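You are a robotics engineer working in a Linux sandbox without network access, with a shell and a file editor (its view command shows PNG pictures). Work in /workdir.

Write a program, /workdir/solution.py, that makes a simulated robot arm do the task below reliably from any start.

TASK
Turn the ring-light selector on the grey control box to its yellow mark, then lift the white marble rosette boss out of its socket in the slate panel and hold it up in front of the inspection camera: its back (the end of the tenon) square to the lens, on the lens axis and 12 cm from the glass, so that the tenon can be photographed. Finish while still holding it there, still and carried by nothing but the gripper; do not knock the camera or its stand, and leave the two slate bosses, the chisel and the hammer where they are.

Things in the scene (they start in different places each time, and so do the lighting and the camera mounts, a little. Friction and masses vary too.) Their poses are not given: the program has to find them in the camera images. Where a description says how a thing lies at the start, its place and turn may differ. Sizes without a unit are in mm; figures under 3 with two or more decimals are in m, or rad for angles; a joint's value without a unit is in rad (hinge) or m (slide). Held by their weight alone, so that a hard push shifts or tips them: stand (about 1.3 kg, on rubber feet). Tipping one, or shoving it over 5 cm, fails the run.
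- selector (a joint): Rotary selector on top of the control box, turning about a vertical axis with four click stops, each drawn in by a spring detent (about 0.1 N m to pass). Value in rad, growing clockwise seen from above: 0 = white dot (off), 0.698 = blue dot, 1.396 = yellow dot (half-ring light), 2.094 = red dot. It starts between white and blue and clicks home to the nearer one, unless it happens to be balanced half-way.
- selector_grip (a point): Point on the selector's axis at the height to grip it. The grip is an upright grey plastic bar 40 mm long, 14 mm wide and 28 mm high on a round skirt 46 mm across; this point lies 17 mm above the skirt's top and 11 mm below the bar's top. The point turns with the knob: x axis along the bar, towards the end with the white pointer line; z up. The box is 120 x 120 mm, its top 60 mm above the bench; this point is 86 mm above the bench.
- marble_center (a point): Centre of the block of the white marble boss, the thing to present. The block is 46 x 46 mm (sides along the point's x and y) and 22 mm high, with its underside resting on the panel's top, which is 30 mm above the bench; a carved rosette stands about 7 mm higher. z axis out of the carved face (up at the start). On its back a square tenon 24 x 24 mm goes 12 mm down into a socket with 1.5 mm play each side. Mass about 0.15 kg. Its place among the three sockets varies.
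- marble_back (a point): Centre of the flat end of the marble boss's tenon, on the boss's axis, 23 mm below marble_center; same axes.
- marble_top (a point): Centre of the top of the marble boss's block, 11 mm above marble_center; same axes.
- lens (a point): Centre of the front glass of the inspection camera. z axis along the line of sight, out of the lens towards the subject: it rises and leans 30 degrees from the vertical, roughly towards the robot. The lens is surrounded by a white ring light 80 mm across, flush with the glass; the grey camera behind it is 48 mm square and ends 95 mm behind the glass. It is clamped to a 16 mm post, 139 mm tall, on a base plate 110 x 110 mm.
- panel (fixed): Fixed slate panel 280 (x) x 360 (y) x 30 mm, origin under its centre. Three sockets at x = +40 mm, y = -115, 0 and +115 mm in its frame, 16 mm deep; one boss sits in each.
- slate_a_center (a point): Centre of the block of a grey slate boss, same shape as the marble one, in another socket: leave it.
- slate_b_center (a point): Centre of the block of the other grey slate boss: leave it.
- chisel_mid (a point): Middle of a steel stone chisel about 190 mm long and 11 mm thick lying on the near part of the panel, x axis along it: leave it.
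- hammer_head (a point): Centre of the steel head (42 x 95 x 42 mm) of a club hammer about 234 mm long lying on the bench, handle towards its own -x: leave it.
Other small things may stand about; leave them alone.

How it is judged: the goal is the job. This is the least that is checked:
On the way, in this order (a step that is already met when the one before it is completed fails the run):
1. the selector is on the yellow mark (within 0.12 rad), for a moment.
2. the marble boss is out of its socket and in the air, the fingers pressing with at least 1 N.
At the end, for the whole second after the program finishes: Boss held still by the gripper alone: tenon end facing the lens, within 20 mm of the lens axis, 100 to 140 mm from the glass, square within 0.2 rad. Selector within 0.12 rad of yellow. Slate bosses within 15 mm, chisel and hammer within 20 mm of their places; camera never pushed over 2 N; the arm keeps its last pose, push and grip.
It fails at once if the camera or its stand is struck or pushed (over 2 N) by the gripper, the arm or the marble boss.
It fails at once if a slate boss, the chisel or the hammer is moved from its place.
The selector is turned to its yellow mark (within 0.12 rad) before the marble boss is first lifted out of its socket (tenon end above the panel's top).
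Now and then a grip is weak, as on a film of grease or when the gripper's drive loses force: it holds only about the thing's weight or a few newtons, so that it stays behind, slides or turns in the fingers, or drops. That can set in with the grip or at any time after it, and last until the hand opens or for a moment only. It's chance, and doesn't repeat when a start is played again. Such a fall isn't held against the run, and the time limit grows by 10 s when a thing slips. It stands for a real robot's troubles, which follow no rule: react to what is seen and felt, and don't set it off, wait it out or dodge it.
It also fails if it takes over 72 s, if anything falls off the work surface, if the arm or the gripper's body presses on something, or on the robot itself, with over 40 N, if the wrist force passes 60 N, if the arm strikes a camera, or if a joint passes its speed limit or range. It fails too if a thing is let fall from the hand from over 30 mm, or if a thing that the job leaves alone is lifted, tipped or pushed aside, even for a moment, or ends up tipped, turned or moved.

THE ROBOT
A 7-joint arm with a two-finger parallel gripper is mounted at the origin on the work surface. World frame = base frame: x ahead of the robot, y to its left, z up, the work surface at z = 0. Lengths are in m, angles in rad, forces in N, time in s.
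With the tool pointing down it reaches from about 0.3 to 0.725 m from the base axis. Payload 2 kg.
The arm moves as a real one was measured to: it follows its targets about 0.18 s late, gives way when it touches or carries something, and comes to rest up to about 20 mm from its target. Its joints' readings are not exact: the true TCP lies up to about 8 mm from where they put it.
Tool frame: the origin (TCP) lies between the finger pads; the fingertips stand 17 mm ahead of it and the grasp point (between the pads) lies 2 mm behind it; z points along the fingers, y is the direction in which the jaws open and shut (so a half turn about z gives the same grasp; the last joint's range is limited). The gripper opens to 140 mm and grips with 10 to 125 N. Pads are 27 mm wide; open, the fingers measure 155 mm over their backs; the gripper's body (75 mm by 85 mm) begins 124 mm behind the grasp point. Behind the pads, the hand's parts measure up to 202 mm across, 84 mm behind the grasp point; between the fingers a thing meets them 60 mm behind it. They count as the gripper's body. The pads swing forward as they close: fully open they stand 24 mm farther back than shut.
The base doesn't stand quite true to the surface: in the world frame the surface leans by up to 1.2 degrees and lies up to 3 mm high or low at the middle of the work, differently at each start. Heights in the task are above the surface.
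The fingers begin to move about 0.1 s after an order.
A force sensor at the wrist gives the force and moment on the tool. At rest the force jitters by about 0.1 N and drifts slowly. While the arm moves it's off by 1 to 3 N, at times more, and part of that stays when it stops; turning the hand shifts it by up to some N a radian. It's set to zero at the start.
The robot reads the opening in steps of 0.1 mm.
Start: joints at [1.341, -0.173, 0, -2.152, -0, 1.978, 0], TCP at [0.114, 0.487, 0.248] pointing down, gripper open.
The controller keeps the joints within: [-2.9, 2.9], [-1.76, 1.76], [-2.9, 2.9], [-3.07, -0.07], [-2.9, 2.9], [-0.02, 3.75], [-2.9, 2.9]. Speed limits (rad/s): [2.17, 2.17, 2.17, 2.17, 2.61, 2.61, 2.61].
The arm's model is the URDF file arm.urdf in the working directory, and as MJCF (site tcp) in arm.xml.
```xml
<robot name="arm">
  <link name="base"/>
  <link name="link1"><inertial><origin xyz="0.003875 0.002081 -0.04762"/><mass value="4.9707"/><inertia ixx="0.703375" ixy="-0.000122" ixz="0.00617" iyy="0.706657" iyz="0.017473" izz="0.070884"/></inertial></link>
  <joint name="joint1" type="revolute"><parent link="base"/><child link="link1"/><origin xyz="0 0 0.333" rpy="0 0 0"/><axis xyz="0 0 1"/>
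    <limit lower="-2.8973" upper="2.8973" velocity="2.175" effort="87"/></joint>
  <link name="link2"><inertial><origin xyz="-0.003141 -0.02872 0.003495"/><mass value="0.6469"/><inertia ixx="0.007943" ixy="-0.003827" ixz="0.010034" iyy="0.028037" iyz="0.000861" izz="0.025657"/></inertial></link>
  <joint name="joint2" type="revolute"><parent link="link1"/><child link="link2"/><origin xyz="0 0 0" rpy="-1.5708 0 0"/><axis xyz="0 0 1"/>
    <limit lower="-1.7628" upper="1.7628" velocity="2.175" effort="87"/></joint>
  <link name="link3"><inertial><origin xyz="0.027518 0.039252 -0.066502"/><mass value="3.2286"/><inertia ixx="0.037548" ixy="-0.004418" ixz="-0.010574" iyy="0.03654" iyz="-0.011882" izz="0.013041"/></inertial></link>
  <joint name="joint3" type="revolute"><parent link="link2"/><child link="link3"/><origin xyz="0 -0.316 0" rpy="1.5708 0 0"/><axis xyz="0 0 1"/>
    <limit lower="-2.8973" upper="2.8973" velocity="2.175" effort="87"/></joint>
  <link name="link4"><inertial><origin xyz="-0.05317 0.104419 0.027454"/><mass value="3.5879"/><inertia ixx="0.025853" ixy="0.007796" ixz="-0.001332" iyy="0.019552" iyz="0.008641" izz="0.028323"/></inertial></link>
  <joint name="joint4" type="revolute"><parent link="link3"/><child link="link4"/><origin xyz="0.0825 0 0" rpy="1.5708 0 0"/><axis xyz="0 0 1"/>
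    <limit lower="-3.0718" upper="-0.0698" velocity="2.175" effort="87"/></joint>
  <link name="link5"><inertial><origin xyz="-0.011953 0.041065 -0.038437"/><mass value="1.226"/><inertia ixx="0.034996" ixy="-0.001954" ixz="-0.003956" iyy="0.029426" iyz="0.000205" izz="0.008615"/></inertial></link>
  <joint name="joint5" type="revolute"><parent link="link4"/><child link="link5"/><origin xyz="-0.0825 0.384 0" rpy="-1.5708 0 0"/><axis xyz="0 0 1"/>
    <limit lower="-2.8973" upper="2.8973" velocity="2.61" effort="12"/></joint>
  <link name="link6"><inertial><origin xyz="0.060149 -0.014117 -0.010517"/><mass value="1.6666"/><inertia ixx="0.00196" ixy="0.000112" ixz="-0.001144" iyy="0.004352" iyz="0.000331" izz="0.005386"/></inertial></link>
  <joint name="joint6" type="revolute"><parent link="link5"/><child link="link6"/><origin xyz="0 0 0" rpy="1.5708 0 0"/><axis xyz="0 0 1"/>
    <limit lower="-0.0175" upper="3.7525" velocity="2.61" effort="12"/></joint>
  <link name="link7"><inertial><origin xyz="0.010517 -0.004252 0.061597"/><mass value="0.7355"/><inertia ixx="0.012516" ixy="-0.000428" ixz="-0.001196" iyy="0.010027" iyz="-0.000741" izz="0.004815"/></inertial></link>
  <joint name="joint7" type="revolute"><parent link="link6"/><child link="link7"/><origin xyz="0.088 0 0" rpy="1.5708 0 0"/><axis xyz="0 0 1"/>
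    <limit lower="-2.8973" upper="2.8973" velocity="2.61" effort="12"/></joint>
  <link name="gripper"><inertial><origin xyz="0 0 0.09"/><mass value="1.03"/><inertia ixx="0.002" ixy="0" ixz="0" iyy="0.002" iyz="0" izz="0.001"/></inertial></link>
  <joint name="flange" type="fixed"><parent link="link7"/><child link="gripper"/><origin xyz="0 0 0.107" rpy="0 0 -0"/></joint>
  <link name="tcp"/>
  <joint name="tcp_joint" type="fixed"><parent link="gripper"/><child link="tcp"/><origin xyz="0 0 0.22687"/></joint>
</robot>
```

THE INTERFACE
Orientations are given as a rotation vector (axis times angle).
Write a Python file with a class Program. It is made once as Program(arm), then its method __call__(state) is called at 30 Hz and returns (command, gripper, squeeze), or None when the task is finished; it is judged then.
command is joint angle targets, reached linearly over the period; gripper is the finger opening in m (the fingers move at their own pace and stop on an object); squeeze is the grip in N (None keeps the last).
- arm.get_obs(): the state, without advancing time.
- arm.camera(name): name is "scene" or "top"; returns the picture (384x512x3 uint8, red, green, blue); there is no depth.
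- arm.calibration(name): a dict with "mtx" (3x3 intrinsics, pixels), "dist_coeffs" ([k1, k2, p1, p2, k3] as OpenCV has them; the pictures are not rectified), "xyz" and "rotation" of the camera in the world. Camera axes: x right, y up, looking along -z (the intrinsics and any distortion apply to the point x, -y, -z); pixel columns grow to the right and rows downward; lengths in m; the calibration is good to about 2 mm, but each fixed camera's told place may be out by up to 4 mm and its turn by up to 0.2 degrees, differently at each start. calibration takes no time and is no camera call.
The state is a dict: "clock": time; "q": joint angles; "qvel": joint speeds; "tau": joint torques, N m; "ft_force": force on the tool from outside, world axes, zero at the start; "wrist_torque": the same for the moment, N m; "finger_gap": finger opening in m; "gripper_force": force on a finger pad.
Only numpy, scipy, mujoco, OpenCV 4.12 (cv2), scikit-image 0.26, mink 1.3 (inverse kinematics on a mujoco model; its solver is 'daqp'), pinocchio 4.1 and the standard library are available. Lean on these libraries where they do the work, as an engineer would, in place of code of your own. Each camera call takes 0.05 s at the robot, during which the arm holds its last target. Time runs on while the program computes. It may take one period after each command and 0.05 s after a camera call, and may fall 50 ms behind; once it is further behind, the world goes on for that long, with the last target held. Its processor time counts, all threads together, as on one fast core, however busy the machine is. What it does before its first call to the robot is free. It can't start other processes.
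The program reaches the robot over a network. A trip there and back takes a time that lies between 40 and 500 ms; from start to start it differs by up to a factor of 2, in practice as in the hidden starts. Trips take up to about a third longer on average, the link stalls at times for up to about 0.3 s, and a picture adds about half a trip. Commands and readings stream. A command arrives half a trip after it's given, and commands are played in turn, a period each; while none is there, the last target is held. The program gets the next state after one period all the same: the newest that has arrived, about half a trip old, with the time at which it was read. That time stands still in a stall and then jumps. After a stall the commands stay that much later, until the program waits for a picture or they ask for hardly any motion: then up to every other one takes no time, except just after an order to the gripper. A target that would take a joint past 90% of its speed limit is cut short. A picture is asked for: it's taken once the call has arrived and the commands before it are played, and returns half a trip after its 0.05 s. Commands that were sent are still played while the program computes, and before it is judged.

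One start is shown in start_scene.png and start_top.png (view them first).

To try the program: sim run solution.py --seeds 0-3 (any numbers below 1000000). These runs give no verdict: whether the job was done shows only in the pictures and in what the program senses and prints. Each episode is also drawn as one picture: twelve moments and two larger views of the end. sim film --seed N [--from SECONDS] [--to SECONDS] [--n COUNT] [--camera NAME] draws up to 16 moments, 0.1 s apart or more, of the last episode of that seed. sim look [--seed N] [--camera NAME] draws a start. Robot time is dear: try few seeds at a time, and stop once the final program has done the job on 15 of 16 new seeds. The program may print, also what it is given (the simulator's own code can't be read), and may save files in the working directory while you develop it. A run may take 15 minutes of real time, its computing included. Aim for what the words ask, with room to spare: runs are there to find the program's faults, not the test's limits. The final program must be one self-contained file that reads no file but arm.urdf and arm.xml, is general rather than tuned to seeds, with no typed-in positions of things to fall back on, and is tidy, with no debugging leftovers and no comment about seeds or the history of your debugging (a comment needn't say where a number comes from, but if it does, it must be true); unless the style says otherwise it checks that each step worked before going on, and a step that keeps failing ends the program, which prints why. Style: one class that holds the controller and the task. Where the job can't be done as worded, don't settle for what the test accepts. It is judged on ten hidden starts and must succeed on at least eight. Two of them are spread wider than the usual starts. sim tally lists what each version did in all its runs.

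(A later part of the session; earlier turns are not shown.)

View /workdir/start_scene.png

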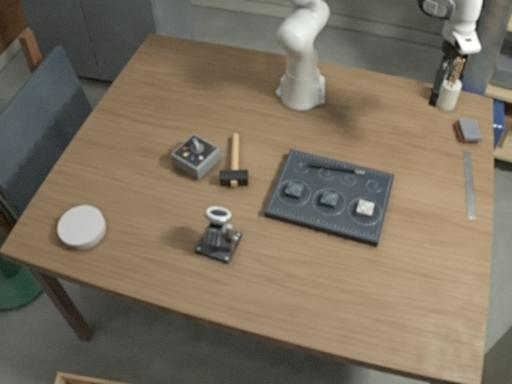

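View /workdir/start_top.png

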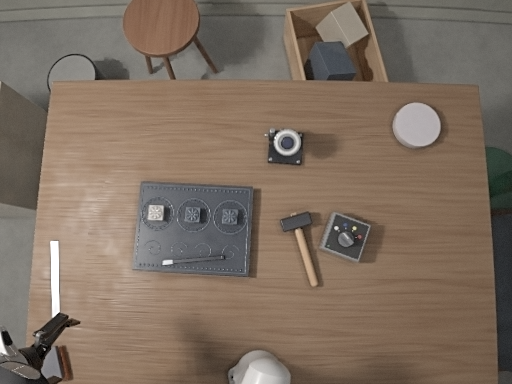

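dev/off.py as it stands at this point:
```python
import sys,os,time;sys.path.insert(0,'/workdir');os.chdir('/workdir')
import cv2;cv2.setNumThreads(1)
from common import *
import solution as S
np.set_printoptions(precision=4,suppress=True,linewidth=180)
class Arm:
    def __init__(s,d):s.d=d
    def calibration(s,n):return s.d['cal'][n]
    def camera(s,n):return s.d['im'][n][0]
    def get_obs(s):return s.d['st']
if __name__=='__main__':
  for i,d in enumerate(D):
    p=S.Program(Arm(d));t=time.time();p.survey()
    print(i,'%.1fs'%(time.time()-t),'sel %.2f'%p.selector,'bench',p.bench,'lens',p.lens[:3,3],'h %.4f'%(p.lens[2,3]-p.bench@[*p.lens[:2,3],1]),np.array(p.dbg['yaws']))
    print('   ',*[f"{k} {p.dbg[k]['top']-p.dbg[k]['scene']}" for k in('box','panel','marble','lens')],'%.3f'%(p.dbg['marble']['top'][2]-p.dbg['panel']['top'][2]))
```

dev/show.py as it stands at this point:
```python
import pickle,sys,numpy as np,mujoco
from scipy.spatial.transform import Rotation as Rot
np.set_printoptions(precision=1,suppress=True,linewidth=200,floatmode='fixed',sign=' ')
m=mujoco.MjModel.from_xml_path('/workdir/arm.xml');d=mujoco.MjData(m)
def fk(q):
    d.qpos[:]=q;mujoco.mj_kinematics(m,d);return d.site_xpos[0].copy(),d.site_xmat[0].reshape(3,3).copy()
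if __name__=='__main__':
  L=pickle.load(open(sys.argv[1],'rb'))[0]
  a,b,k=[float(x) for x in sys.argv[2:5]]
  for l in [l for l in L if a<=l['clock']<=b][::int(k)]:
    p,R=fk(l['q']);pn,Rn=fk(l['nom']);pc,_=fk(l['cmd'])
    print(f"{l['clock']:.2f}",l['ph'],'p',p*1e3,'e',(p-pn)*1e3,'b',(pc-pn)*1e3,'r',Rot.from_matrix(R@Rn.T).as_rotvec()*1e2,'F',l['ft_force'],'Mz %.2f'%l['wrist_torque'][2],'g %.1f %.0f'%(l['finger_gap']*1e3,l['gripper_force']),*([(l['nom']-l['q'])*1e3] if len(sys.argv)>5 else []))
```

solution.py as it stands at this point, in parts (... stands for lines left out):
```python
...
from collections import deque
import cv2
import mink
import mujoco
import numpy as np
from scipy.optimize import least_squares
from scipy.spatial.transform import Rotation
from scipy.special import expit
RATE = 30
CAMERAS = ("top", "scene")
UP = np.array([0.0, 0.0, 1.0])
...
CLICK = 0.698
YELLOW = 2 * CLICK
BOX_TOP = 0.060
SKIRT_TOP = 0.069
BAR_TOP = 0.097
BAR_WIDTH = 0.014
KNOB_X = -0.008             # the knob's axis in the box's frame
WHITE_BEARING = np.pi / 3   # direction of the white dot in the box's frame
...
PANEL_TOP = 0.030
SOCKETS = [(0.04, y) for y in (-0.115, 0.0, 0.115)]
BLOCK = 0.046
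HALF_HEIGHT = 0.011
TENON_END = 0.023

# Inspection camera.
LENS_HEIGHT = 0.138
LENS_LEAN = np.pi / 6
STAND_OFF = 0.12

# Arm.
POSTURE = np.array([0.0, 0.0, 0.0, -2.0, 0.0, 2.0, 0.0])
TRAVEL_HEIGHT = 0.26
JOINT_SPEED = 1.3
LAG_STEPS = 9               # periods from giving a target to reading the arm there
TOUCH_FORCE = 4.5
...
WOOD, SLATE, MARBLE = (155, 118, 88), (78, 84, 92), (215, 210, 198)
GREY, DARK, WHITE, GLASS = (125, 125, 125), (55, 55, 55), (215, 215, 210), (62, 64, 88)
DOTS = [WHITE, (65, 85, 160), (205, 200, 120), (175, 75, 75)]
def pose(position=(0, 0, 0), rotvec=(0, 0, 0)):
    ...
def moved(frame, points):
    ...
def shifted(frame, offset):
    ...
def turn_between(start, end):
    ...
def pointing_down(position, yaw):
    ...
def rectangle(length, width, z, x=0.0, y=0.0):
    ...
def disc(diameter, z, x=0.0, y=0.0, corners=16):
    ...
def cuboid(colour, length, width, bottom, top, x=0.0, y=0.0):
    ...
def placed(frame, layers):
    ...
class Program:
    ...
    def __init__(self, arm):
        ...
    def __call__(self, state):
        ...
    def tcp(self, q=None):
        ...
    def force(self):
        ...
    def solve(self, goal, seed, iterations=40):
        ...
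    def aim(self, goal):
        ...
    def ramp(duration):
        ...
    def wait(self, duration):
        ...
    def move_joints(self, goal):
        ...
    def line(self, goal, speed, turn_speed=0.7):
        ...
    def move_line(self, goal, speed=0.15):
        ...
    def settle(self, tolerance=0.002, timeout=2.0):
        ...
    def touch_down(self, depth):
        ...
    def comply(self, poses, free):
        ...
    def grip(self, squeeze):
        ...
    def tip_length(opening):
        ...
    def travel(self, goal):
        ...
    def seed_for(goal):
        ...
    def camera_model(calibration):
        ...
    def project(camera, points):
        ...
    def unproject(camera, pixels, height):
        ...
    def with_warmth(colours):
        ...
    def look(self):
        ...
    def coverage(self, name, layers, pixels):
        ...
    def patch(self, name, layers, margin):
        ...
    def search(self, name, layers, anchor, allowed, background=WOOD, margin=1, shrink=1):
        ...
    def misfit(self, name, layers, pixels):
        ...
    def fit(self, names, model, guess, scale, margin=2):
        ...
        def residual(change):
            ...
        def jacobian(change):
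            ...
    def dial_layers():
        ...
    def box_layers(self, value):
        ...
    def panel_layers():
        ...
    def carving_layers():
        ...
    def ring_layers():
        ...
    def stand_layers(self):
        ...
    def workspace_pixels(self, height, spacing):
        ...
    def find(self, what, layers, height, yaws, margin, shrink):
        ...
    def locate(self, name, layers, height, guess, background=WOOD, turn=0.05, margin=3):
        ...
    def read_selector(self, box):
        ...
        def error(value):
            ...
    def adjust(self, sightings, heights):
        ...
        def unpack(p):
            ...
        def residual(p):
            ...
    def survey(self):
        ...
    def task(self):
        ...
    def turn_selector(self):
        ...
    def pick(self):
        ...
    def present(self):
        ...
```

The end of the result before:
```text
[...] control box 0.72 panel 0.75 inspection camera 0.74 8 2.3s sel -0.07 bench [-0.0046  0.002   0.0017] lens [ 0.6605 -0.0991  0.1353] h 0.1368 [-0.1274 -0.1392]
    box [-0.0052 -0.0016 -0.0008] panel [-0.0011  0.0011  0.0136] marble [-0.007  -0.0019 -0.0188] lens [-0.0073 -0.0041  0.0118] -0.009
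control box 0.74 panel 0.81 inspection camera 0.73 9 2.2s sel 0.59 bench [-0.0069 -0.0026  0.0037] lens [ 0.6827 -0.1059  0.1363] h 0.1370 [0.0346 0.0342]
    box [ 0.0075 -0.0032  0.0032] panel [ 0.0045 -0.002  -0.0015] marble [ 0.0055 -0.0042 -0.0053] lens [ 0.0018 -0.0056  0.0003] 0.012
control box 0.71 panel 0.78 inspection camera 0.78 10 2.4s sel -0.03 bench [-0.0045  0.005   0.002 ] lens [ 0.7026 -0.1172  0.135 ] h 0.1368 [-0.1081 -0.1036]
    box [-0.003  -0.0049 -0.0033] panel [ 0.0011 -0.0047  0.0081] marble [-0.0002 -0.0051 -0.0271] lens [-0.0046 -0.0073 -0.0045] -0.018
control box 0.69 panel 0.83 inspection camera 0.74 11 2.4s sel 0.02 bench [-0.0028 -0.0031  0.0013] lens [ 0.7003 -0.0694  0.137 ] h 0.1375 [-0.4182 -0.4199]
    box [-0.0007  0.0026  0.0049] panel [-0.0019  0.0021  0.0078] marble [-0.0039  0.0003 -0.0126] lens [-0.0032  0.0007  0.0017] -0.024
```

```bash
cd /workdir; sed -i 's/^LENS_HEIGHT = 0.138/LENS_HEIGHT = 0.136/' solution.py; cat solution.py dev/wrap.py > dev/logged.py; sim run dev/logged.py --seeds 0-2
```

```text
seed 0: ran (36.64 s, 2.38 s of it while the program computed)
  peaks (forces smoothed over 0.04 s; joint_speed as a share of its limit): {'wrist_N': 18.13, 'joint_speed': 0.64}
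  printed:
    id 2916d3
    control box 0.64 panel 0.82 inspection camera 0.77 box touch 0.006363609030817216
    knob 0.012516 [-0.0036  0.007  -0.0024] [ 2.7469 -3.6699  0.546 ]
    turned 0.012367 [-0.0027  0.0053 -0.0025] [-0.0175 -0.0036 -0.753 ] -0.7235
    selector now 1.152375
    panel touch 0.005743199548045544
    boss 0.042912 [0.0064 0.0012 0.0019] [-1.2344 -2.9195  1.4337]
    end 34.8667 0.042912 71.72994734253734
seed 1: ran (32.79 s, 2.37 s of it while the program computed)
  peaks (forces smoothed over 0.04 s; joint_speed as a share of its limit): {'wrist_N': 12.08, 'joint_speed': 0.61}
  printed:
    id 021c9a
    control box 0.75 panel 0.8 inspection camera 0.77 box touch 0.005673750335581755
    knob 0.012367 [-0.0016  0.0081 -0.0036] [ 2.4308 -2.4569 -0.9627]
    turned 0.012367 [-0.0006  0.0062 -0.0036] [-0.0183 -0.0117 -0.7241] -0.7235
    selector now 1.501375
    panel touch 0.005023664061535444
    boss 0.042614 [-0.0004  0.0031 -0.0013] [ 0.2651 -0.3236 -0.7139]
    end 31.125 0.042614 71.64479456359004
seed 2: ran (36.04 s, 2.36 s of it while the program computed)
  peaks (forces smoothed over 0.04 s; joint_speed as a share of its limit): {'wrist_N': 11.75, 'joint_speed': 0.61}
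  printed:
    id 7be8f8
    control box 0.65 panel 0.82 inspection camera 0.77 box touch 0.0030988435640590326
    knob 0.012516 [-0.0013  0.0063 -0.0005] [ 2.7633 -1.9952 -0.0008]
    turned 0.012516 [-0.0025  0.0088 -0.0004] [-0.015  -0.0142 -0.782 ] -0.7671250000000001
    selector now 0.93425
    panel touch 0.0026119364188371824
    boss 0.042614 [ 0.0018  0.0029 -0.002 ] [ 0.4006  0.6191 -0.1225]
    end 34.2667 0.042614 71.53616130941373
seed 0 drawn, picture: /workdir/pics/film_16_0.png
seed 1 drawn, picture: /workdir/pics/film_16_1.png
seed 2 drawn, picture: /workdir/pics/film_16_2.png
3 run
```

View /workdir/pics/film_16_0.png

```bash
cd /workdir/dev; cat > v.py <<'E'
from off import *
from solution import *
def load(h):
    log,looks,cal=pickle.load(open(f'/workdir/data/r_{h}.pkl','rb'));return log,looks,cal
def prog(h,k):
    log,looks,cal=load(h);L=looks[k];p=S.Program(Arm(dict(cal=cal,st=L['st'])))
    for a in('cameras','held','lens','boss','box','panel','bench'):setattr(p,a,L[a])
    p.pictures={n:v.astype('f4') for n,v in L['pics'].items()};return p
def crop(p,n,P,r=32,S=384,layers=()):
    c=p.project(p.cameras[n],P)[0];M=np.array([[S/2/r,0,S/2-c[0]*S/2/r],[0,S/2/r,S/2-c[1]*S/2/r]])
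    im=np.ascontiguousarray(cv2.warpAffine(p.pictures[n][...,:3],M,(S,S),flags=cv2.INTER_CUBIC).clip(0,255).astype('u1'))
    for pts,_ in layers:
        uv=p.project(p.cameras[n],pts)@M[:,:2].T+M[:,2]
        if len(pts)==4 and cv2.contourArea(uv.astype('f4'),True)>0: continue
        cv2.polylines(im,[cv2.convexHull(uv.round().astype('i4'))],True,(255,0,0),1)
    return im
if __name__=='__main__':
  L=[]
  for h in sys.argv[1:]:
    p=prog(h,1);L+=[crop(p,n,p.box[:3,3]) for n in CAMERAS]
    p=prog(h,-1);B=p.tcp()@p.held;L+=[crop(p,n,B[:3,3],layers=placed(B,cuboid(0,.046,.046,-.011,.011)[:1])) for n in CAMERAS]
  save('dev/a.png',grid(L,4))
E
python v.py 2916d3 021c9a 7be8f8
```

View /workdir/dev/a.png

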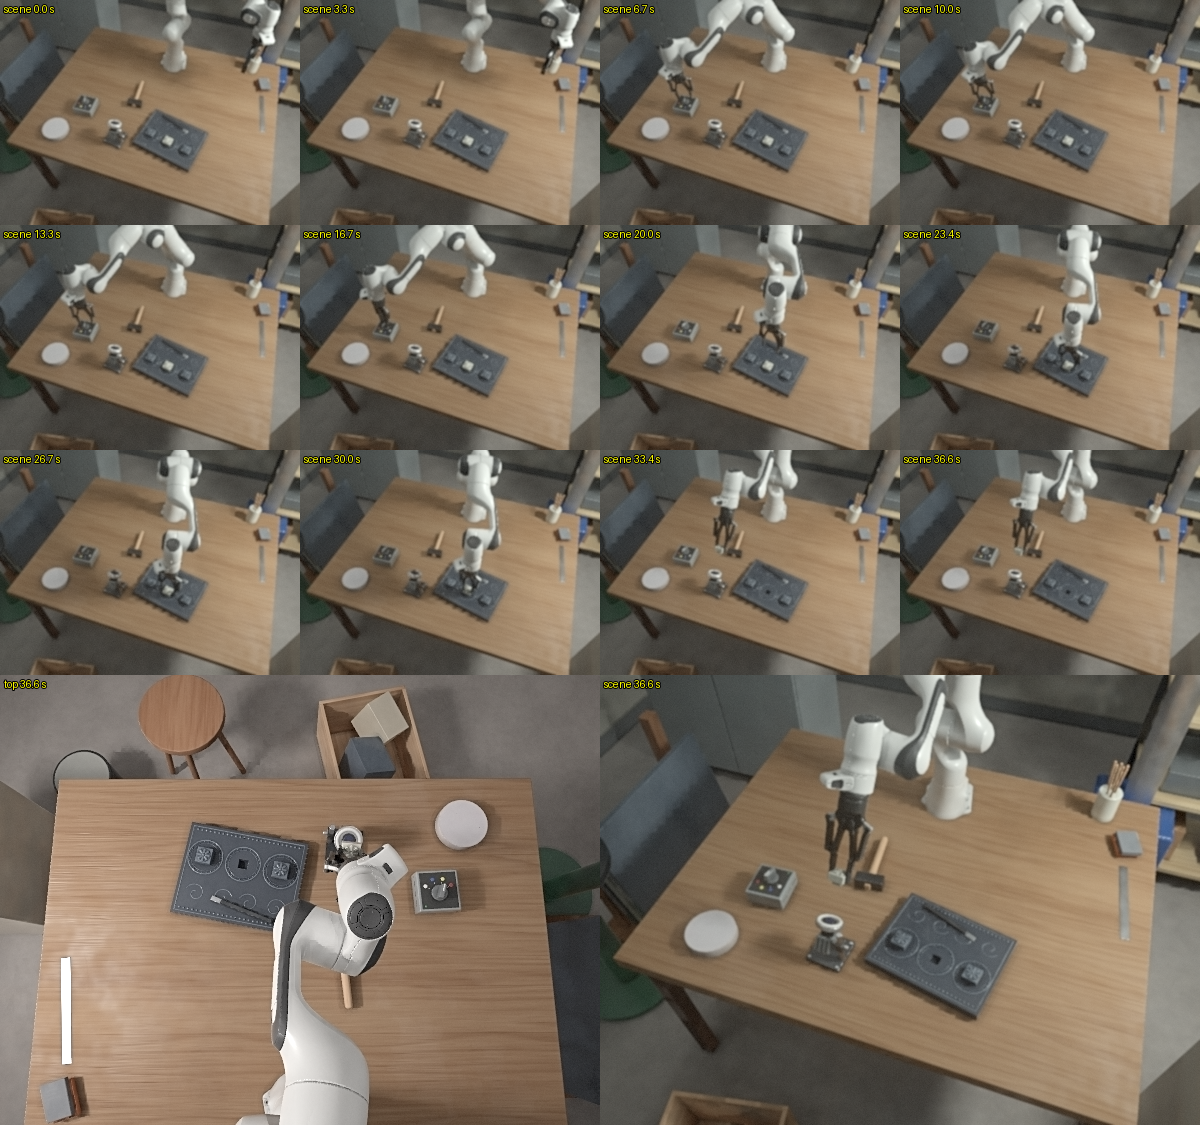

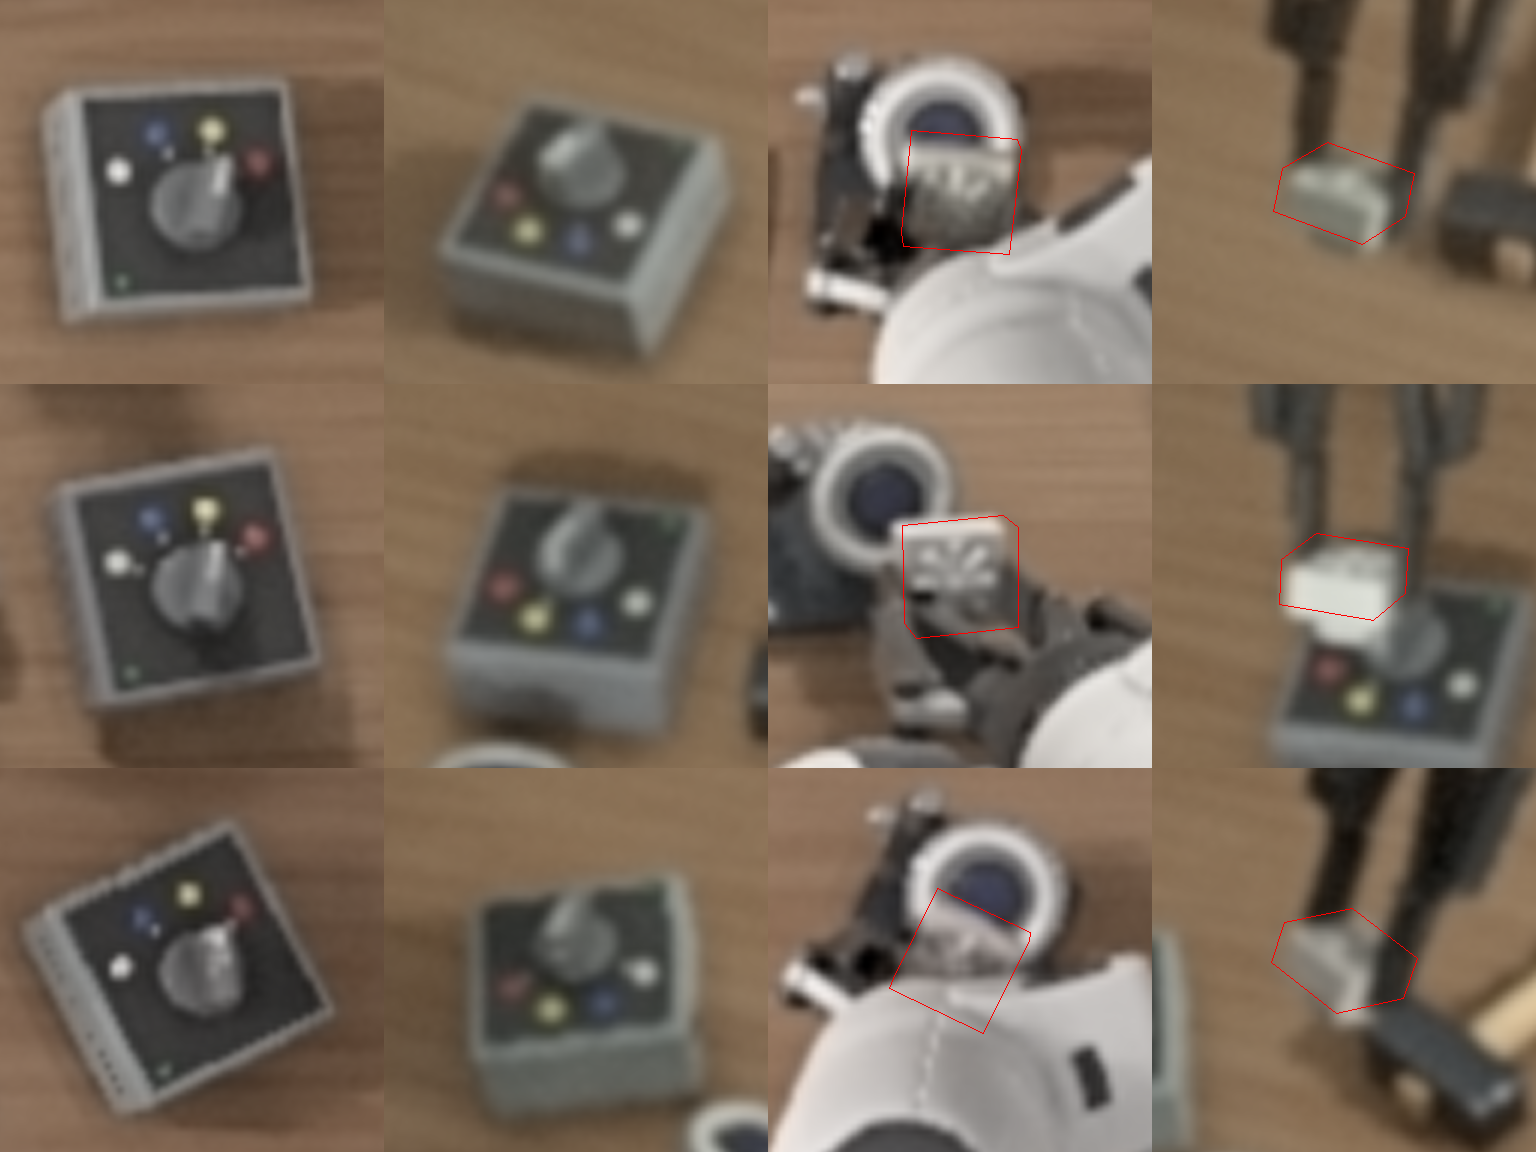

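```bash
cd /workdir; cat > dev/tl.py <<'E'
import pickle,sys,itertools
from show import *
L=pickle.load(open(f'/workdir/data/r_{sys.argv[1]}.pkl','rb'))[0]
for k,g in itertools.groupby(L,lambda l:l['ph']):
    g=list(g);l=g[-1];p,R=fk(l['q']);pn,Rn=fk(l['nom'])
    print(f"{g[0]['clock']:.1f} {len(g)/30:.1f}s {k:50s}",'p',p*1e3,'e',(p-pn)*1e3,'F',l['ft_force'],'g %.1f %.0f'%(l['finger_gap']*1e3,l['gripper_force']))
E
python dev/tl.py 2916d3; python dev/show.py data/r_2916d3.pkl 24 35 4 | cut -c1-210
```

```text
0.0 2.7s turn_selector/travel/move_joints                   p [ 569.8 -395.0  253.2] e [ 4.0 16.0 -6.8] F [ 2.2 -4.1  0.4] g 70.0 0
5.3 0.9s turn_selector/move_line                            p [ 567.0 -412.1  152.4] e [ 1.2 -1.1 32.5] F [ 1.8 -2.8 -0.7] g 70.0 0
6.2 1.4s turn_selector/settle                               p [ 565.2 -410.1  122.0] e [-0.6  0.9  2.2] F [ 2.6 -1.8 -0.4] g 70.0 0
7.6 0.5s turn_selector/move_line                            p [ 562.3 -408.3  116.3] e [-3.5  2.7 26.5] F [ 2.8 -1.6  1.0] g 70.0 0
8.1 1.3s turn_selector/settle                               p [ 566.2 -410.7   88.9] e [ 0.4  0.3 -0.9] F [ 2.2 -1.9  0.2] g 70.0 0
9.4 1.2s turn_selector/touch_down                           p [ 565.4 -408.1   76.2] e [-0.4  2.9 11.0] F [ 1.1 -0.6  4.7] g 70.0 2
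10.7 0.8s turn_selector/move_line                            p [ 565.3 -408.5   76.2] e [ -0.5   2.5 -20.6] F [-0.3  1.3  4.4] g 70.0 2
11.4 2.0s turn_selector/settle                               p [ 563.9 -409.8  101.4] e [-1.9  1.2  4.6] F [ 2.6 -2.1  0.1] g 70.0 0
13.4 1.3s turn_selector/grip/comply                          p [ 565.5 -418.9   99.2] e [-2.7 -4.1  2.4] F [ 5.1 -5.6  0.8] g 12.5 30
14.7 1.6s turn_selector/comply                               p [ 565.5 -417.0   99.3] e [-5.8  2.2  2.5] F [ 3.8 -4.9  1.3] g 12.4 31
16.3 0.5s turn_selector/wait                                 p [ 563.8 -417.4   96.6] e [-7.5  1.7 -0.2] F [ 2.5 -4.7 -0.4] g 49.9 0
16.8 0.8s pick/travel/move_line                              p [ 568.6 -419.7  170.4] e [ -2.6  -0.6 -89.6] F [ 2.8 -2.2 -2.7] g 77.9 0
17.6 1.1s pick/travel/move_joints                            p [ 698.3   26.2  255.9] e [  37.4 -133.4   -4.1] F [ 5.8  1.0 -1.6] g 77.9 0
18.7 1.1s pick/move_line                                     p [ 664.4  155.9  126.2] e [ 3.5 -3.7 36.0] F [ 2.5 -4.5 -1.1] g 77.9 0
20.5 0.6s pick/settle                                        p [ 663.3  158.7   89.7] e [ 2.4 -0.9 -0.4] F [ 2.7 -4.6 -0.1] g 77.9 0
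21.1 0.5s pick/move_line                                     p [ 661.8  161.7   84.2] e [  0.9   2.2  19.1] F [ 3.3 -3.8 -0.1] g 77.9 0
21.6 1.8s pick/settle                                        p [ 661.2  157.9   65.0] e [ 0.2 -1.7 -0.1] F [ 2.8 -4.2 -0.0] g 77.9 0
23.4 1.5s pick/touch_down                                    p [ 659.8  157.7   50.9] e [-1.1 -1.9 15.8] F [ 0.5 -4.8  4.7] g 77.9 2
24.9 0.7s pick/move_line                                     p [ 659.9  157.7   50.1] e [-1.0 -1.8 -7.1] F [-4.8 -7.6 15.9] g 77.9 8
25.6 2.0s pick/settle                                        p [ 669.1  165.8   51.0] e [ 8.2  6.3 -6.2] F [ 3.1 -4.5  0.7] g 78.1 0
27.7 1.3s pick/grip/comply                                   p [ 666.9  157.0   55.3] e [ 7.0 -0.4 -1.9] F [ 1.9 -7.4  2.1] g 42.9 72
29.0 1.0s pick/comply                                        p [ 666.6  156.9   59.8] e [  7.5   1.1 -37.4] F [ 2.8 -5.1 -2.5] g 42.9 72
30.0 0.8s present/travel/move_line                           p [ 665.9  160.3  134.4] e [   6.8    4.5 -125.6] F [ 1.7 -3.5 -2.8] g 42.9 72
30.8 1.3s present/travel/move_joints                         p [692.0 -65.4 284.4] e [ 66.5  72.0  20.0] F [ 2.5 -5.5  0.9] g 42.9 72
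32.1 0.3s present/move_line                                  p [ 643.7 -138.7  281.6] e [18.1 -1.3 17.1] F [ 0.9 -6.6 -1.0] g 42.9 72
32.4 2.0s present/settle                                     p [ 623.4 -132.0  259.9] e [-2.2  5.4 -4.6] F [ 2.7 -3.6 -0.2] g 42.9 72
34.4 0.5s present/wait                                       p [ 631.9 -137.9  266.8] e [ 6.3 -0.5  2.3] F [ 2.6 -3.7  0.6] g 42.9 72
34.9 0.0s                                                    p [ 632.0 -138.0  266.9] e [ 6.4 -0.6  2.4] F [ 2.6 -3.6  0.4] g 42.9 72
24.00 pick/touch_down p [ 663.8  157.9   61.2] e [ 2.9 -1.6  8.1] b [ 7.1  0.1  3.5] r [-0.2 -0.4  0.0] F [ 2.6 -4.5 -0.1] Mz -0.05 g 77.9 0
24.06 pick/touch_down p [ 663.3  157.8   59.9] e [ 2.4 -1.8  9.5] b [ 6.8  0.3  3.2] r [-0.2 -0.3  0.1] F [ 2.8 -4.2 -0.8] Mz -0.05 g 77.9 0
24.06 pick/touch_down p [ 663.3  157.8   59.9] e [ 2.4 -1.8 12.1] b [ 6.8  0.3  3.2] r [-0.2 -0.3  0.1] F [ 2.8 -4.2 -0.8] Mz -0.05 g 77.9 0
24.40 pick/touch_down p [ 660.2  157.7   52.5] e [-0.7 -1.9  7.4] b [ 6.9  0.8  2.8] r [-0.8  0.7  0.3] F [ 2.8 -4.3 -0.1] Mz -0.04 g 77.9 0
24.53 pick/touch_down p [ 659.8  157.6   51.3] e [-1.2 -1.9  8.9] b [ 7.3  1.3  2.1] r [-0.9  0.9  0.3] F [ 2.6 -4.2  0.2] Mz -0.04 g 77.9 0
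24.64 pick/touch_down p [ 659.8  157.6   51.0] e [-1.1 -1.9 11.2] b [ 7.6  1.7  0.9] r [-0.9  0.9  0.3] F [ 1.5 -4.1  2.9] Mz 0.01 g 77.9 2
24.80 pick/touch_down p [ 659.8  157.6   51.0] e [-1.1 -1.9 13.8] b [ 8.0  2.1 -1.1] r [-0.9  0.9  0.2] F [ 1.2 -4.0  3.5] Mz 0.02 g 77.9 2
24.93 pick/move_line p [ 659.8  157.7   50.9] e [-1.1 -1.8 15.7] b [ 8.3  2.5 -3.8] r [-0.8  0.9  0.2] F [ 0.3 -4.7  5.1] Mz 0.05 g 77.9 3
25.05 pick/move_line p [ 659.8  157.7   50.7] e [-1.1 -1.8 13.8] b [ 8.6  2.9 -7.3] r [-0.6  0.9  0.2] F [-0.4 -5.5  6.8] Mz 0.08 g 77.9 3
25.20 pick/move_line p [ 659.8  157.7   50.6] e [-1.1 -1.8  8.1] b [  8.6   3.3 -11.6] r [-0.4  1.0  0.2] F [-1.9 -6.0  9.4] Mz 0.14 g 77.9 5
25.32 pick/move_line p [ 659.9  157.7   50.3] e [-1.1 -1.8  0.5] b [  8.6   3.8 -16.0] r [-0.2  1.0  0.3] F [-3.6 -6.5 13.1] Mz 0.19 g 77.9 7
25.46 pick/move_line p [ 659.9  157.7   50.2] e [-1.0 -1.8 -5.2] b [  9.0   4.5 -19.3] r [-0.0  1.0  0.4] F [-4.7 -7.2 15.3] Mz 0.24 g 77.9 8
25.59 pick/move_line p [ 659.9  157.7   50.1] e [-1.0 -1.8 -7.1] b [  9.3   5.0 -20.7] r [ 0.1  1.0  0.4] F [-4.8 -7.5 16.3] Mz 0.27 g 77.9 8
25.71 pick/settle p [ 659.9  157.7   50.1] e [-1.0 -1.8 -7.1] b [  9.6   5.6 -20.1] r [ 0.1  1.0  0.4] F [-5.2 -7.7 16.0] Mz 0.27 g 77.9 8
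25.78 pick/settle p [ 660.0  157.7   50.2] e [-1.0 -1.8 -7.0] b [  9.7   5.9 -19.2] r [ 0.1  1.0  0.4] F [-4.7 -7.6 15.3] Mz 0.27 g 77.9 8
25.99 pick/settle p [ 660.0  157.8   50.2] e [-0.9 -1.8 -7.0] b [  9.8   6.1 -18.7] r [ 0.1  1.0  0.4] F [-5.0 -8.1 14.3] Mz 0.26 g 77.9 7
26.13 pick/settle p [ 660.0  157.8   50.2] e [-0.9 -1.7 -7.0] b [ 10.1   6.7 -16.6] r [ 0.2  0.9  0.4] F [-5.1 -8.4 14.1] Mz 0.27 g 77.9 7
26.27 pick/settle p [ 660.0  157.9   50.2] e [-0.9 -1.7 -7.0] b [ 10.3   7.2 -14.6] r [ 0.2  0.7  0.4] F [-5.0 -8.6 13.5] Mz 0.25 g 77.9 7
26.38 pick/settle p [ 660.0  157.9   50.2] e [-0.9 -1.7 -7.0] b [ 10.6   7.8 -12.5] r [ 0.2  0.6  0.4] F [-5.1 -8.8 12.6] Mz 0.24 g 77.9 6
26.53 pick/settle p [ 660.0  157.9   50.2] e [-0.9 -1.6 -7.0] b [ 10.9   8.4 -10.4] r [ 0.3  0.5  0.4] F [-4.6 -8.9 11.7] Mz 0.24 g 77.9 6
26.65 pick/settle p [ 660.0  158.0   50.3] e [-0.9 -1.6 -6.9] b [11.2  8.9 -8.4] r [ 0.3  0.5  0.4] F [-4.5 -9.1 10.6] Mz 0.22 g 77.9 5
26.80 pick/settle p [ 660.0  158.0   50.3] e [-0.9 -1.6 -6.9] b [11.5  9.5 -6.4] r [ 0.3  0.4  0.4] F [-4.3 -9.4  9.4] Mz 0.21 g 77.9 5
26.92 pick/settle p [ 660.1  158.0   50.3] e [-0.9 -1.6 -6.9] b [11.7 10.0 -4.3] r [ 0.3  0.4  0.4] F [-4.1 -9.4  8.5] Mz 0.20 g 77.9 4
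26.92 pick/settle p [ 660.1  158.0   50.3] e [-0.9 -1.6 -6.9] b [11.7 10.0 -4.3] r [ 0.3  0.4  0.4] F [-4.1 -9.4  8.5] Mz 0.20 g 77.9 4
27.20 pick/settle p [ 667.1  162.9   50.6] e [ 6.2  3.4 -6.6] b [10.5  9.4 -2.9] r [ 0.7 -2.0  0.8] F [ 1.8 -5.0  2.4] Mz -0.08 g 78.1 1
27.33 pick/settle p [ 668.5  164.7   50.9] e [ 7.6  5.1 -6.3] b [ 8.7  8.2 -1.1] r [ 0.9 -2.6  1.0] F [ 2.6 -4.4 -0.1] Mz -0.05 g 78.1 0
27.46 pick/settle p [ 669.2  165.7   51.0] e [ 8.2  6.2 -6.2] b [ 6.9  6.6  0.9] r [ 0.9 -2.8  1.2] F [ 2.7 -5.0  1.0] Mz -0.03 g 78.1 0
27.59 pick/settle p [ 669.1  165.8   51.0] e [ 8.2  6.3 -6.2] b [ 5.2  4.8  2.9] r [ 0.9 -2.8  1.1] F [ 3.2 -4.4  0.8] Mz -0.03 g 78.1 0
27.73 pick/grip/comply p [ 669.1  165.8   51.0] e [ 8.2  6.3 -6.2] b [ 4.8  4.4  3.4] r [ 0.9 -2.8  0.9] F [ 3.1 -4.3  0.5] Mz -0.02 g 77.9 0
27.87 pick/grip/comply p [ 669.1  165.8   51.0] e [ 8.2  6.3 -6.2] b [ 4.8  4.4  3.4] r [ 0.9 -2.8  0.6] F [ 2.8 -4.5  0.5] Mz -0.03 g 77.9 0
28.00 pick/grip/comply p [ 668.6  163.4   52.3] e [ 7.6  3.8 -4.9] b [ 4.8  4.4  3.4] r [ 0.4 -2.6  0.4] F [ 3.3 -5.1  0.8] Mz -0.08 g 68.1 0
28.12 pick/grip/comply p [ 667.4  156.0   55.7] e [ 6.6 -3.1 -1.5] b [ 4.8  4.4  3.4] r [-0.5 -2.0  0.1] F [ 2.8 -4.7 -0.0] Mz -0.09 g 42.9 72
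28.26 pick/grip/comply p [ 666.9  157.1   55.3] e [ 6.2 -1.9 -1.9] b [ 4.8  4.4  3.4] r [-0.5 -2.0  0.2] F [ 1.3 -7.9  2.6] Mz -0.00 g 42.9 72
28.40 pick/grip/comply p [ 666.9  157.1   55.3] e [ 6.4 -1.6 -1.9] b [ 4.8  4.4  3.4] r [-0.5 -2.0  0.2] F [ 1.7 -7.2  2.1] Mz -0.01 g 42.9 72
28.42 pick/grip/comply p [ 666.9  157.1   55.3] e [ 6.6 -1.3 -1.9] b [ 4.8  4.4  3.4] r [-0.5 -2.0  0.2] F [ 1.5 -7.1  2.3] Mz -0.01 g 42.9 72
28.42 pick/grip/comply p [ 666.9  157.1   55.3] e [ 6.7 -1.0 -1.9] b [ 4.8  4.4  3.4] r [-0.5 -2.0  0.2] F [ 1.5 -7.1  2.3] Mz -0.01 g 42.9 72
28.80 pick/grip/comply p [ 666.9  157.1   55.3] e [ 6.9 -0.7 -1.9] b [ 4.8  4.4  3.4] r [-0.5 -2.0  0.2] F [ 1.9 -7.3  2.1] Mz -0.01 g 42.9 72
28.93 pick/grip/comply p [ 666.9  157.0   55.3] e [ 7.0 -0.4 -1.9] b [ 4.8  4.4  3.4] r [-0.5 -2.0  0.2] F [ 1.9 -7.4  2.1] Mz -0.02 g 42.9 72
29.06 pick/comply p [ 666.9  157.0   55.3] e [ 7.2 -0.1 -2.6] b [ 4.8  4.4  3.4] r [-0.5 -2.0  0.2] F [ 1.8 -7.1  2.2] Mz -0.01 g 42.9 72
29.19 pick/comply p [ 666.9  157.1   55.3] e [ 7.3  0.3 -6.7] b [ 4.8  4.4  3.4] r [-0.5 -2.0  0.2] F [ 1.7 -7.3  2.1] Mz -0.01 g 42.9 72
29.32 pick/comply p [ 667.0  157.0   55.3] e [  7.5   0.5 -14.6] b [ 4.8  4.3  3.4] r [-0.5 -2.0  0.1] F [ 1.8 -7.0  2.2] Mz -0.02 g 42.9 72
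29.47 pick/comply p [ 667.0  157.0   55.3] e [  7.6   0.8 -24.4] b [ 4.7  4.3  3.4] r [-0.5 -2.0  0.1] F [ 1.7 -6.8  2.3] Mz -0.01 g 42.9 72
29.59 pick/comply p [ 667.0  157.0   55.4] e [  7.8   1.0 -33.4] b [ 4.7  4.3  3.4] r [-0.5 -2.0  0.1] F [ 1.6 -6.7  1.8] Mz -0.01 g 42.9 72
29.73 pick/comply p [ 667.0  157.0   55.5] e [  7.9   1.1 -39.4] b [ 4.7  4.2  3.4] r [-0.5 -2.0  0.1] F [ 2.6 -6.4 -1.6] Mz -0.03 g 42.9 72
29.87 pick/comply p [ 666.9  156.9   57.0] e [  7.7   1.1 -40.1] b [ 4.7  4.2  3.4] r [-0.5 -2.0  0.1] F [ 2.5 -5.4 -2.6] Mz -0.03 g 42.9 72
29.98 present/travel/move_line p [ 666.4  157.0   62.7] e [  7.3   1.1 -35.3] b [ 5.1  4.4  7.9] r [-0.5 -2.0  0.1] F [ 3.4 -4.9 -2.5] Mz -0.03 g 42.9 72
30.13 present/travel/move_line p [ 665.9  158.1   74.6] e [  6.8   2.3 -39.4] b [  5.6   4.4  16.4] r [-0.3 -2.3  0.3] F [ 2.5 -4.0 -0.7] Mz -0.04 g 42.9 72
30.15 present/travel/move_line p [ 665.9  158.4   76.0] e [  6.8   2.6 -77.6] b [  4.6   3.9  18.2] r [-0.3 -2.3  0.3] F [ 2.3 -4.3 -1.1] Mz -0.05 g 42.9 72
30.40 present/travel/move_line p [ 665.3  160.6   88.5] e [   6.2    4.8 -115.1] b [  3.3   3.3  18.2] r [-0.1 -2.7  0.4] F [ 3.2 -4.2 -1.7] Mz -0.04 g 42.9 72
30.52 present/travel/move_line p [ 665.4  160.8   93.6] e [   6.3    5.0 -149.5] b [  2.2   2.9  18.2] r [ 0.0 -2.6  0.4] F [ 2.8 -4.7 -2.9] Mz -0.05 g 42.9 72
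30.67 present/travel/move_line p [ 665.8  160.6  115.7] e [   6.7    4.8 -143.5] b [  1.8   2.7  18.2] r [ 0.1 -2.3  0.3] F [ 2.4 -4.4 -3.2] Mz -0.04 g 42.9 72
30.79 present/travel/move_joints p [ 665.7  160.1  154.9] e [   6.5    4.6 -105.1] b [  1.8   2.7  18.2] r [ 0.1 -2.0  0.1] F [ 2.1 -2.8 -2.0] Mz -0.04 g 42.9 72
30.93 present/travel/move_joints p [ 663.9  159.8  208.8] e [  2.2  11.3 -51.2] b [  2.1   2.1  26.8] r [-0.2 -0.9 -0.4] F [ 3.4 -4.8 -0.2] Mz -0.04 g 42.9 72
31.07 present/travel/move_joints p [ 660.8  159.4  256.8] e [-7.2 32.7 -3.3] b [  2.3   1.9  28.4] r [-1.0  2.4 -1.9] F [ 1.8 -4.5  1.8] Mz -0.04 g 42.9 72
31.19 present/travel/move_joints p [ 660.0  159.4  275.1] e [-15.2  71.7  14.4] b [  2.8   2.3  28.4] r [-2.0  9.1 -4.1] F [ 2.3 -4.0  0.8] Mz -0.04 g 42.9 72
31.32 present/travel/move_joints p [ 660.9  157.5  276.6] e [-16.4 122.8  14.9] b [  3.5   2.5  28.3] r [-2.0 18.4 -6.7] F [ 2.8 -3.3 -1.7] Mz -0.03 g 42.9 72
31.47 present/travel/move_joints p [ 667.3  146.6  277.3] e [ -3.0 170.1  14.3] b [  4.3   2.5  28.0] r [ 0.1 27.5 -9.3] F [ 1.5 -1.7 -0.7] Mz -0.04 g 42.9 72
31.59 present/travel/move_joints p [ 683.3  122.3  278.0] e [  28.1  198.1   14.0] b [  5.1   2.2  27.7] r [ 3.8 31.3 -8.8] F [ 2.9 -2.4 -1.0] Mz -0.00 g 42.9 72
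31.73 present/travel/move_joints p [ 699.5   76.8  278.9] e [  60.6  189.9   14.5] b [  5.6   1.9  27.4] r [ 7.5 29.6 -6.4] F [ 3.2 -1.7 -0.3] Mz -0.00 g 42.9 72
31.82 present/travel/move_joints p [ 705.3   35.5  280.4] e [  76.8  168.0   16.0] b [  5.9   1.6  27.2] r [ 9.3 26.4 -4.8] F [ 6.3 -2.8 -0.5] Mz -0.03 g 42.9 72
31.99 present/travel/move_joints p [696.6 -50.4 284.0] e [ 70.9  86.9  19.6] b [  5.9   1.6  27.2] r [ 7.2 14.7 -3.2] F [ 3.7 -5.4  0.1] Mz -0.17 g 42.9 72
32.12 present/move_line p [ 675.3 -103.1  284.6] e [ 49.7  34.3  20.1] b [ 3.5 -6.0 29.5] r [ 4.1  7.1 -3.1] F [ 1.9 -5.6  0.7] Mz -0.25 g 42.9 72
32.26 present/move_line p [ 652.5 -132.6  282.8] e [ 26.9   4.8  18.3] b [  1.3 -10.8  32.6] r [ 1.6  2.4 -3.2] F [ 1.9 -5.6 -0.9] Mz -0.25 g 42.9 72
32.39 present/settle p [ 637.6 -140.4  280.5] e [12.0 -3.0 16.1] b [  0.0 -11.1  34.1] r [ 0.6  0.4 -3.0] F [ 1.4 -4.5 -0.1] Mz -0.15 g 42.9 72
32.53 present/settle p [ 632.2 -140.5  280.7] e [ 6.6 -3.1 16.2] b [ -1.6 -10.5  30.4] r [ 0.7 -0.9 -3.2] F [ 2.5 -3.3  0.1] Mz -0.04 g 42.9 72
32.67 present/settle p [ 630.7 -144.7  283.0] e [ 5.1 -7.3 18.5] b [-3.1 -9.0 25.2] r [ 0.8 -2.1 -3.6] F [ 2.6 -4.3 -0.1] Mz -0.10 g 42.9 72
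32.80 present/settle p [ 629.4 -148.4  285.1] e [  3.8 -11.0  20.6] b [-4.3 -6.1 19.3] r [ 0.6 -3.2 -3.7] F [ 2.3 -4.3  0.7] Mz -0.12 g 42.9 72
32.93 present/settle p [ 627.3 -149.3  283.8] e [  1.7 -11.9  19.3] b [-5.0 -2.7 13.4] r [ 0.5 -3.5 -3.3] F [ 2.3 -4.5  0.8] Mz -0.09 g 42.9 72
33.07 present/settle p [ 624.8 -148.6  279.0] e [ -0.8 -11.2  14.6] b [-5.1  0.7  8.6] r [ 0.4 -3.1 -2.6] F [ 2.6 -4.0  0.9] Mz -0.10 g 42.9 72
33.20 present/settle p [ 622.1 -145.9  273.4] e [-3.5 -8.5  8.9] b [-4.3  3.6  5.4] r [ 0.2 -2.4 -1.7] F [ 2.9 -3.8  0.5] Mz -0.10 g 42.9 72
33.33 present/settle p [ 619.8 -141.8  268.4] e [-5.8 -4.4  3.9] b [-2.9  5.4  3.7] r [ 0.1 -1.6 -0.6] F [ 2.9 -3.8  0.4] Mz -0.08 g 42.9 72
33.47 present/settle p [ 618.4 -137.4  264.8] e [-7.2  0.0  0.3] b [-0.9  5.9  3.2] r [ 0.1 -1.0  0.3] F [ 2.2 -3.5  0.4] Mz -0.07 g 42.9 72
33.59 present/settle p [ 618.0 -133.7  262.7] e [-7.6  3.7 -1.7] b [ 1.3  5.2  3.6] r [ 0.1 -0.7  1.0] F [ 2.8 -3.8  0.3] Mz -0.08 g 42.9 72
33.73 present/settle p [ 618.4 -130.8  260.9] e [-7.2  6.6 -3.6] b [ 3.4  3.6  4.4] r [ 0.1 -0.4  1.5] F [ 2.5 -3.4  0.4] Mz -0.07 g 42.9 72
33.87 present/settle p [ 618.5 -129.2  258.8] e [-7.1  8.2 -5.7] b [ 5.5  1.3  5.8] r [ 0.2 -0.0  1.7] F [ 2.6 -3.8  0.8] Mz -0.08 g 42.9 72
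33.99 present/settle p [ 618.4 -128.9  257.3] e [-7.2  8.5 -7.1] b [ 7.5 -1.2  7.7] r [ 0.2  0.2  1.8] F [ 2.6 -4.2  0.1] Mz -0.08 g 42.9 72
34.13 present/settle p [ 619.4 -129.5  257.3] e [-6.2  7.8 -7.1] b [ 9.4 -3.6  9.9] r [ 0.1  0.2  1.7] F [ 2.3 -3.9  0.3] Mz -0.07 g 42.9 72
34.26 present/settle p [ 621.7 -130.9  258.8] e [-3.9  6.5 -5.7] b [10.8 -5.7 11.7] r [ 0.0 -0.1  1.6] F [ 2.5 -4.2  0.5] Mz -0.08 g 42.9 72
34.39 present/wait p [ 624.7 -132.9  260.9] e [-0.9  4.5 -3.6] b [11.1 -6.6 12.5] r [-0.1 -0.4  1.4] F [ 2.2 -4.0 -0.0] Mz -0.09 g 42.9 72
34.39 present/wait p [ 624.7 -132.9  260.9] e [-0.9  4.5 -3.6] b [11.1 -6.6 12.5] r [-0.1 -0.4  1.4] F [ 2.2 -4.0 -0.0] Mz -0.09 g 42.9 72
34.67 present/wait p [ 630.4 -136.8  265.4] e [ 4.8  0.6  0.9] b [11.1 -6.6 12.5] r [-0.4 -1.2  1.0] F [ 2.7 -3.2  1.2] Mz -0.07 g 42.9 72
34.79 present/wait p [ 631.7 -137.8  266.6] e [ 6.1 -0.4  2.2] b [11.1 -6.6 12.5] r [-0.4 -1.2  0.9] F [ 2.9 -3.6  0.5] Mz -0.09 g 42.9 72
```

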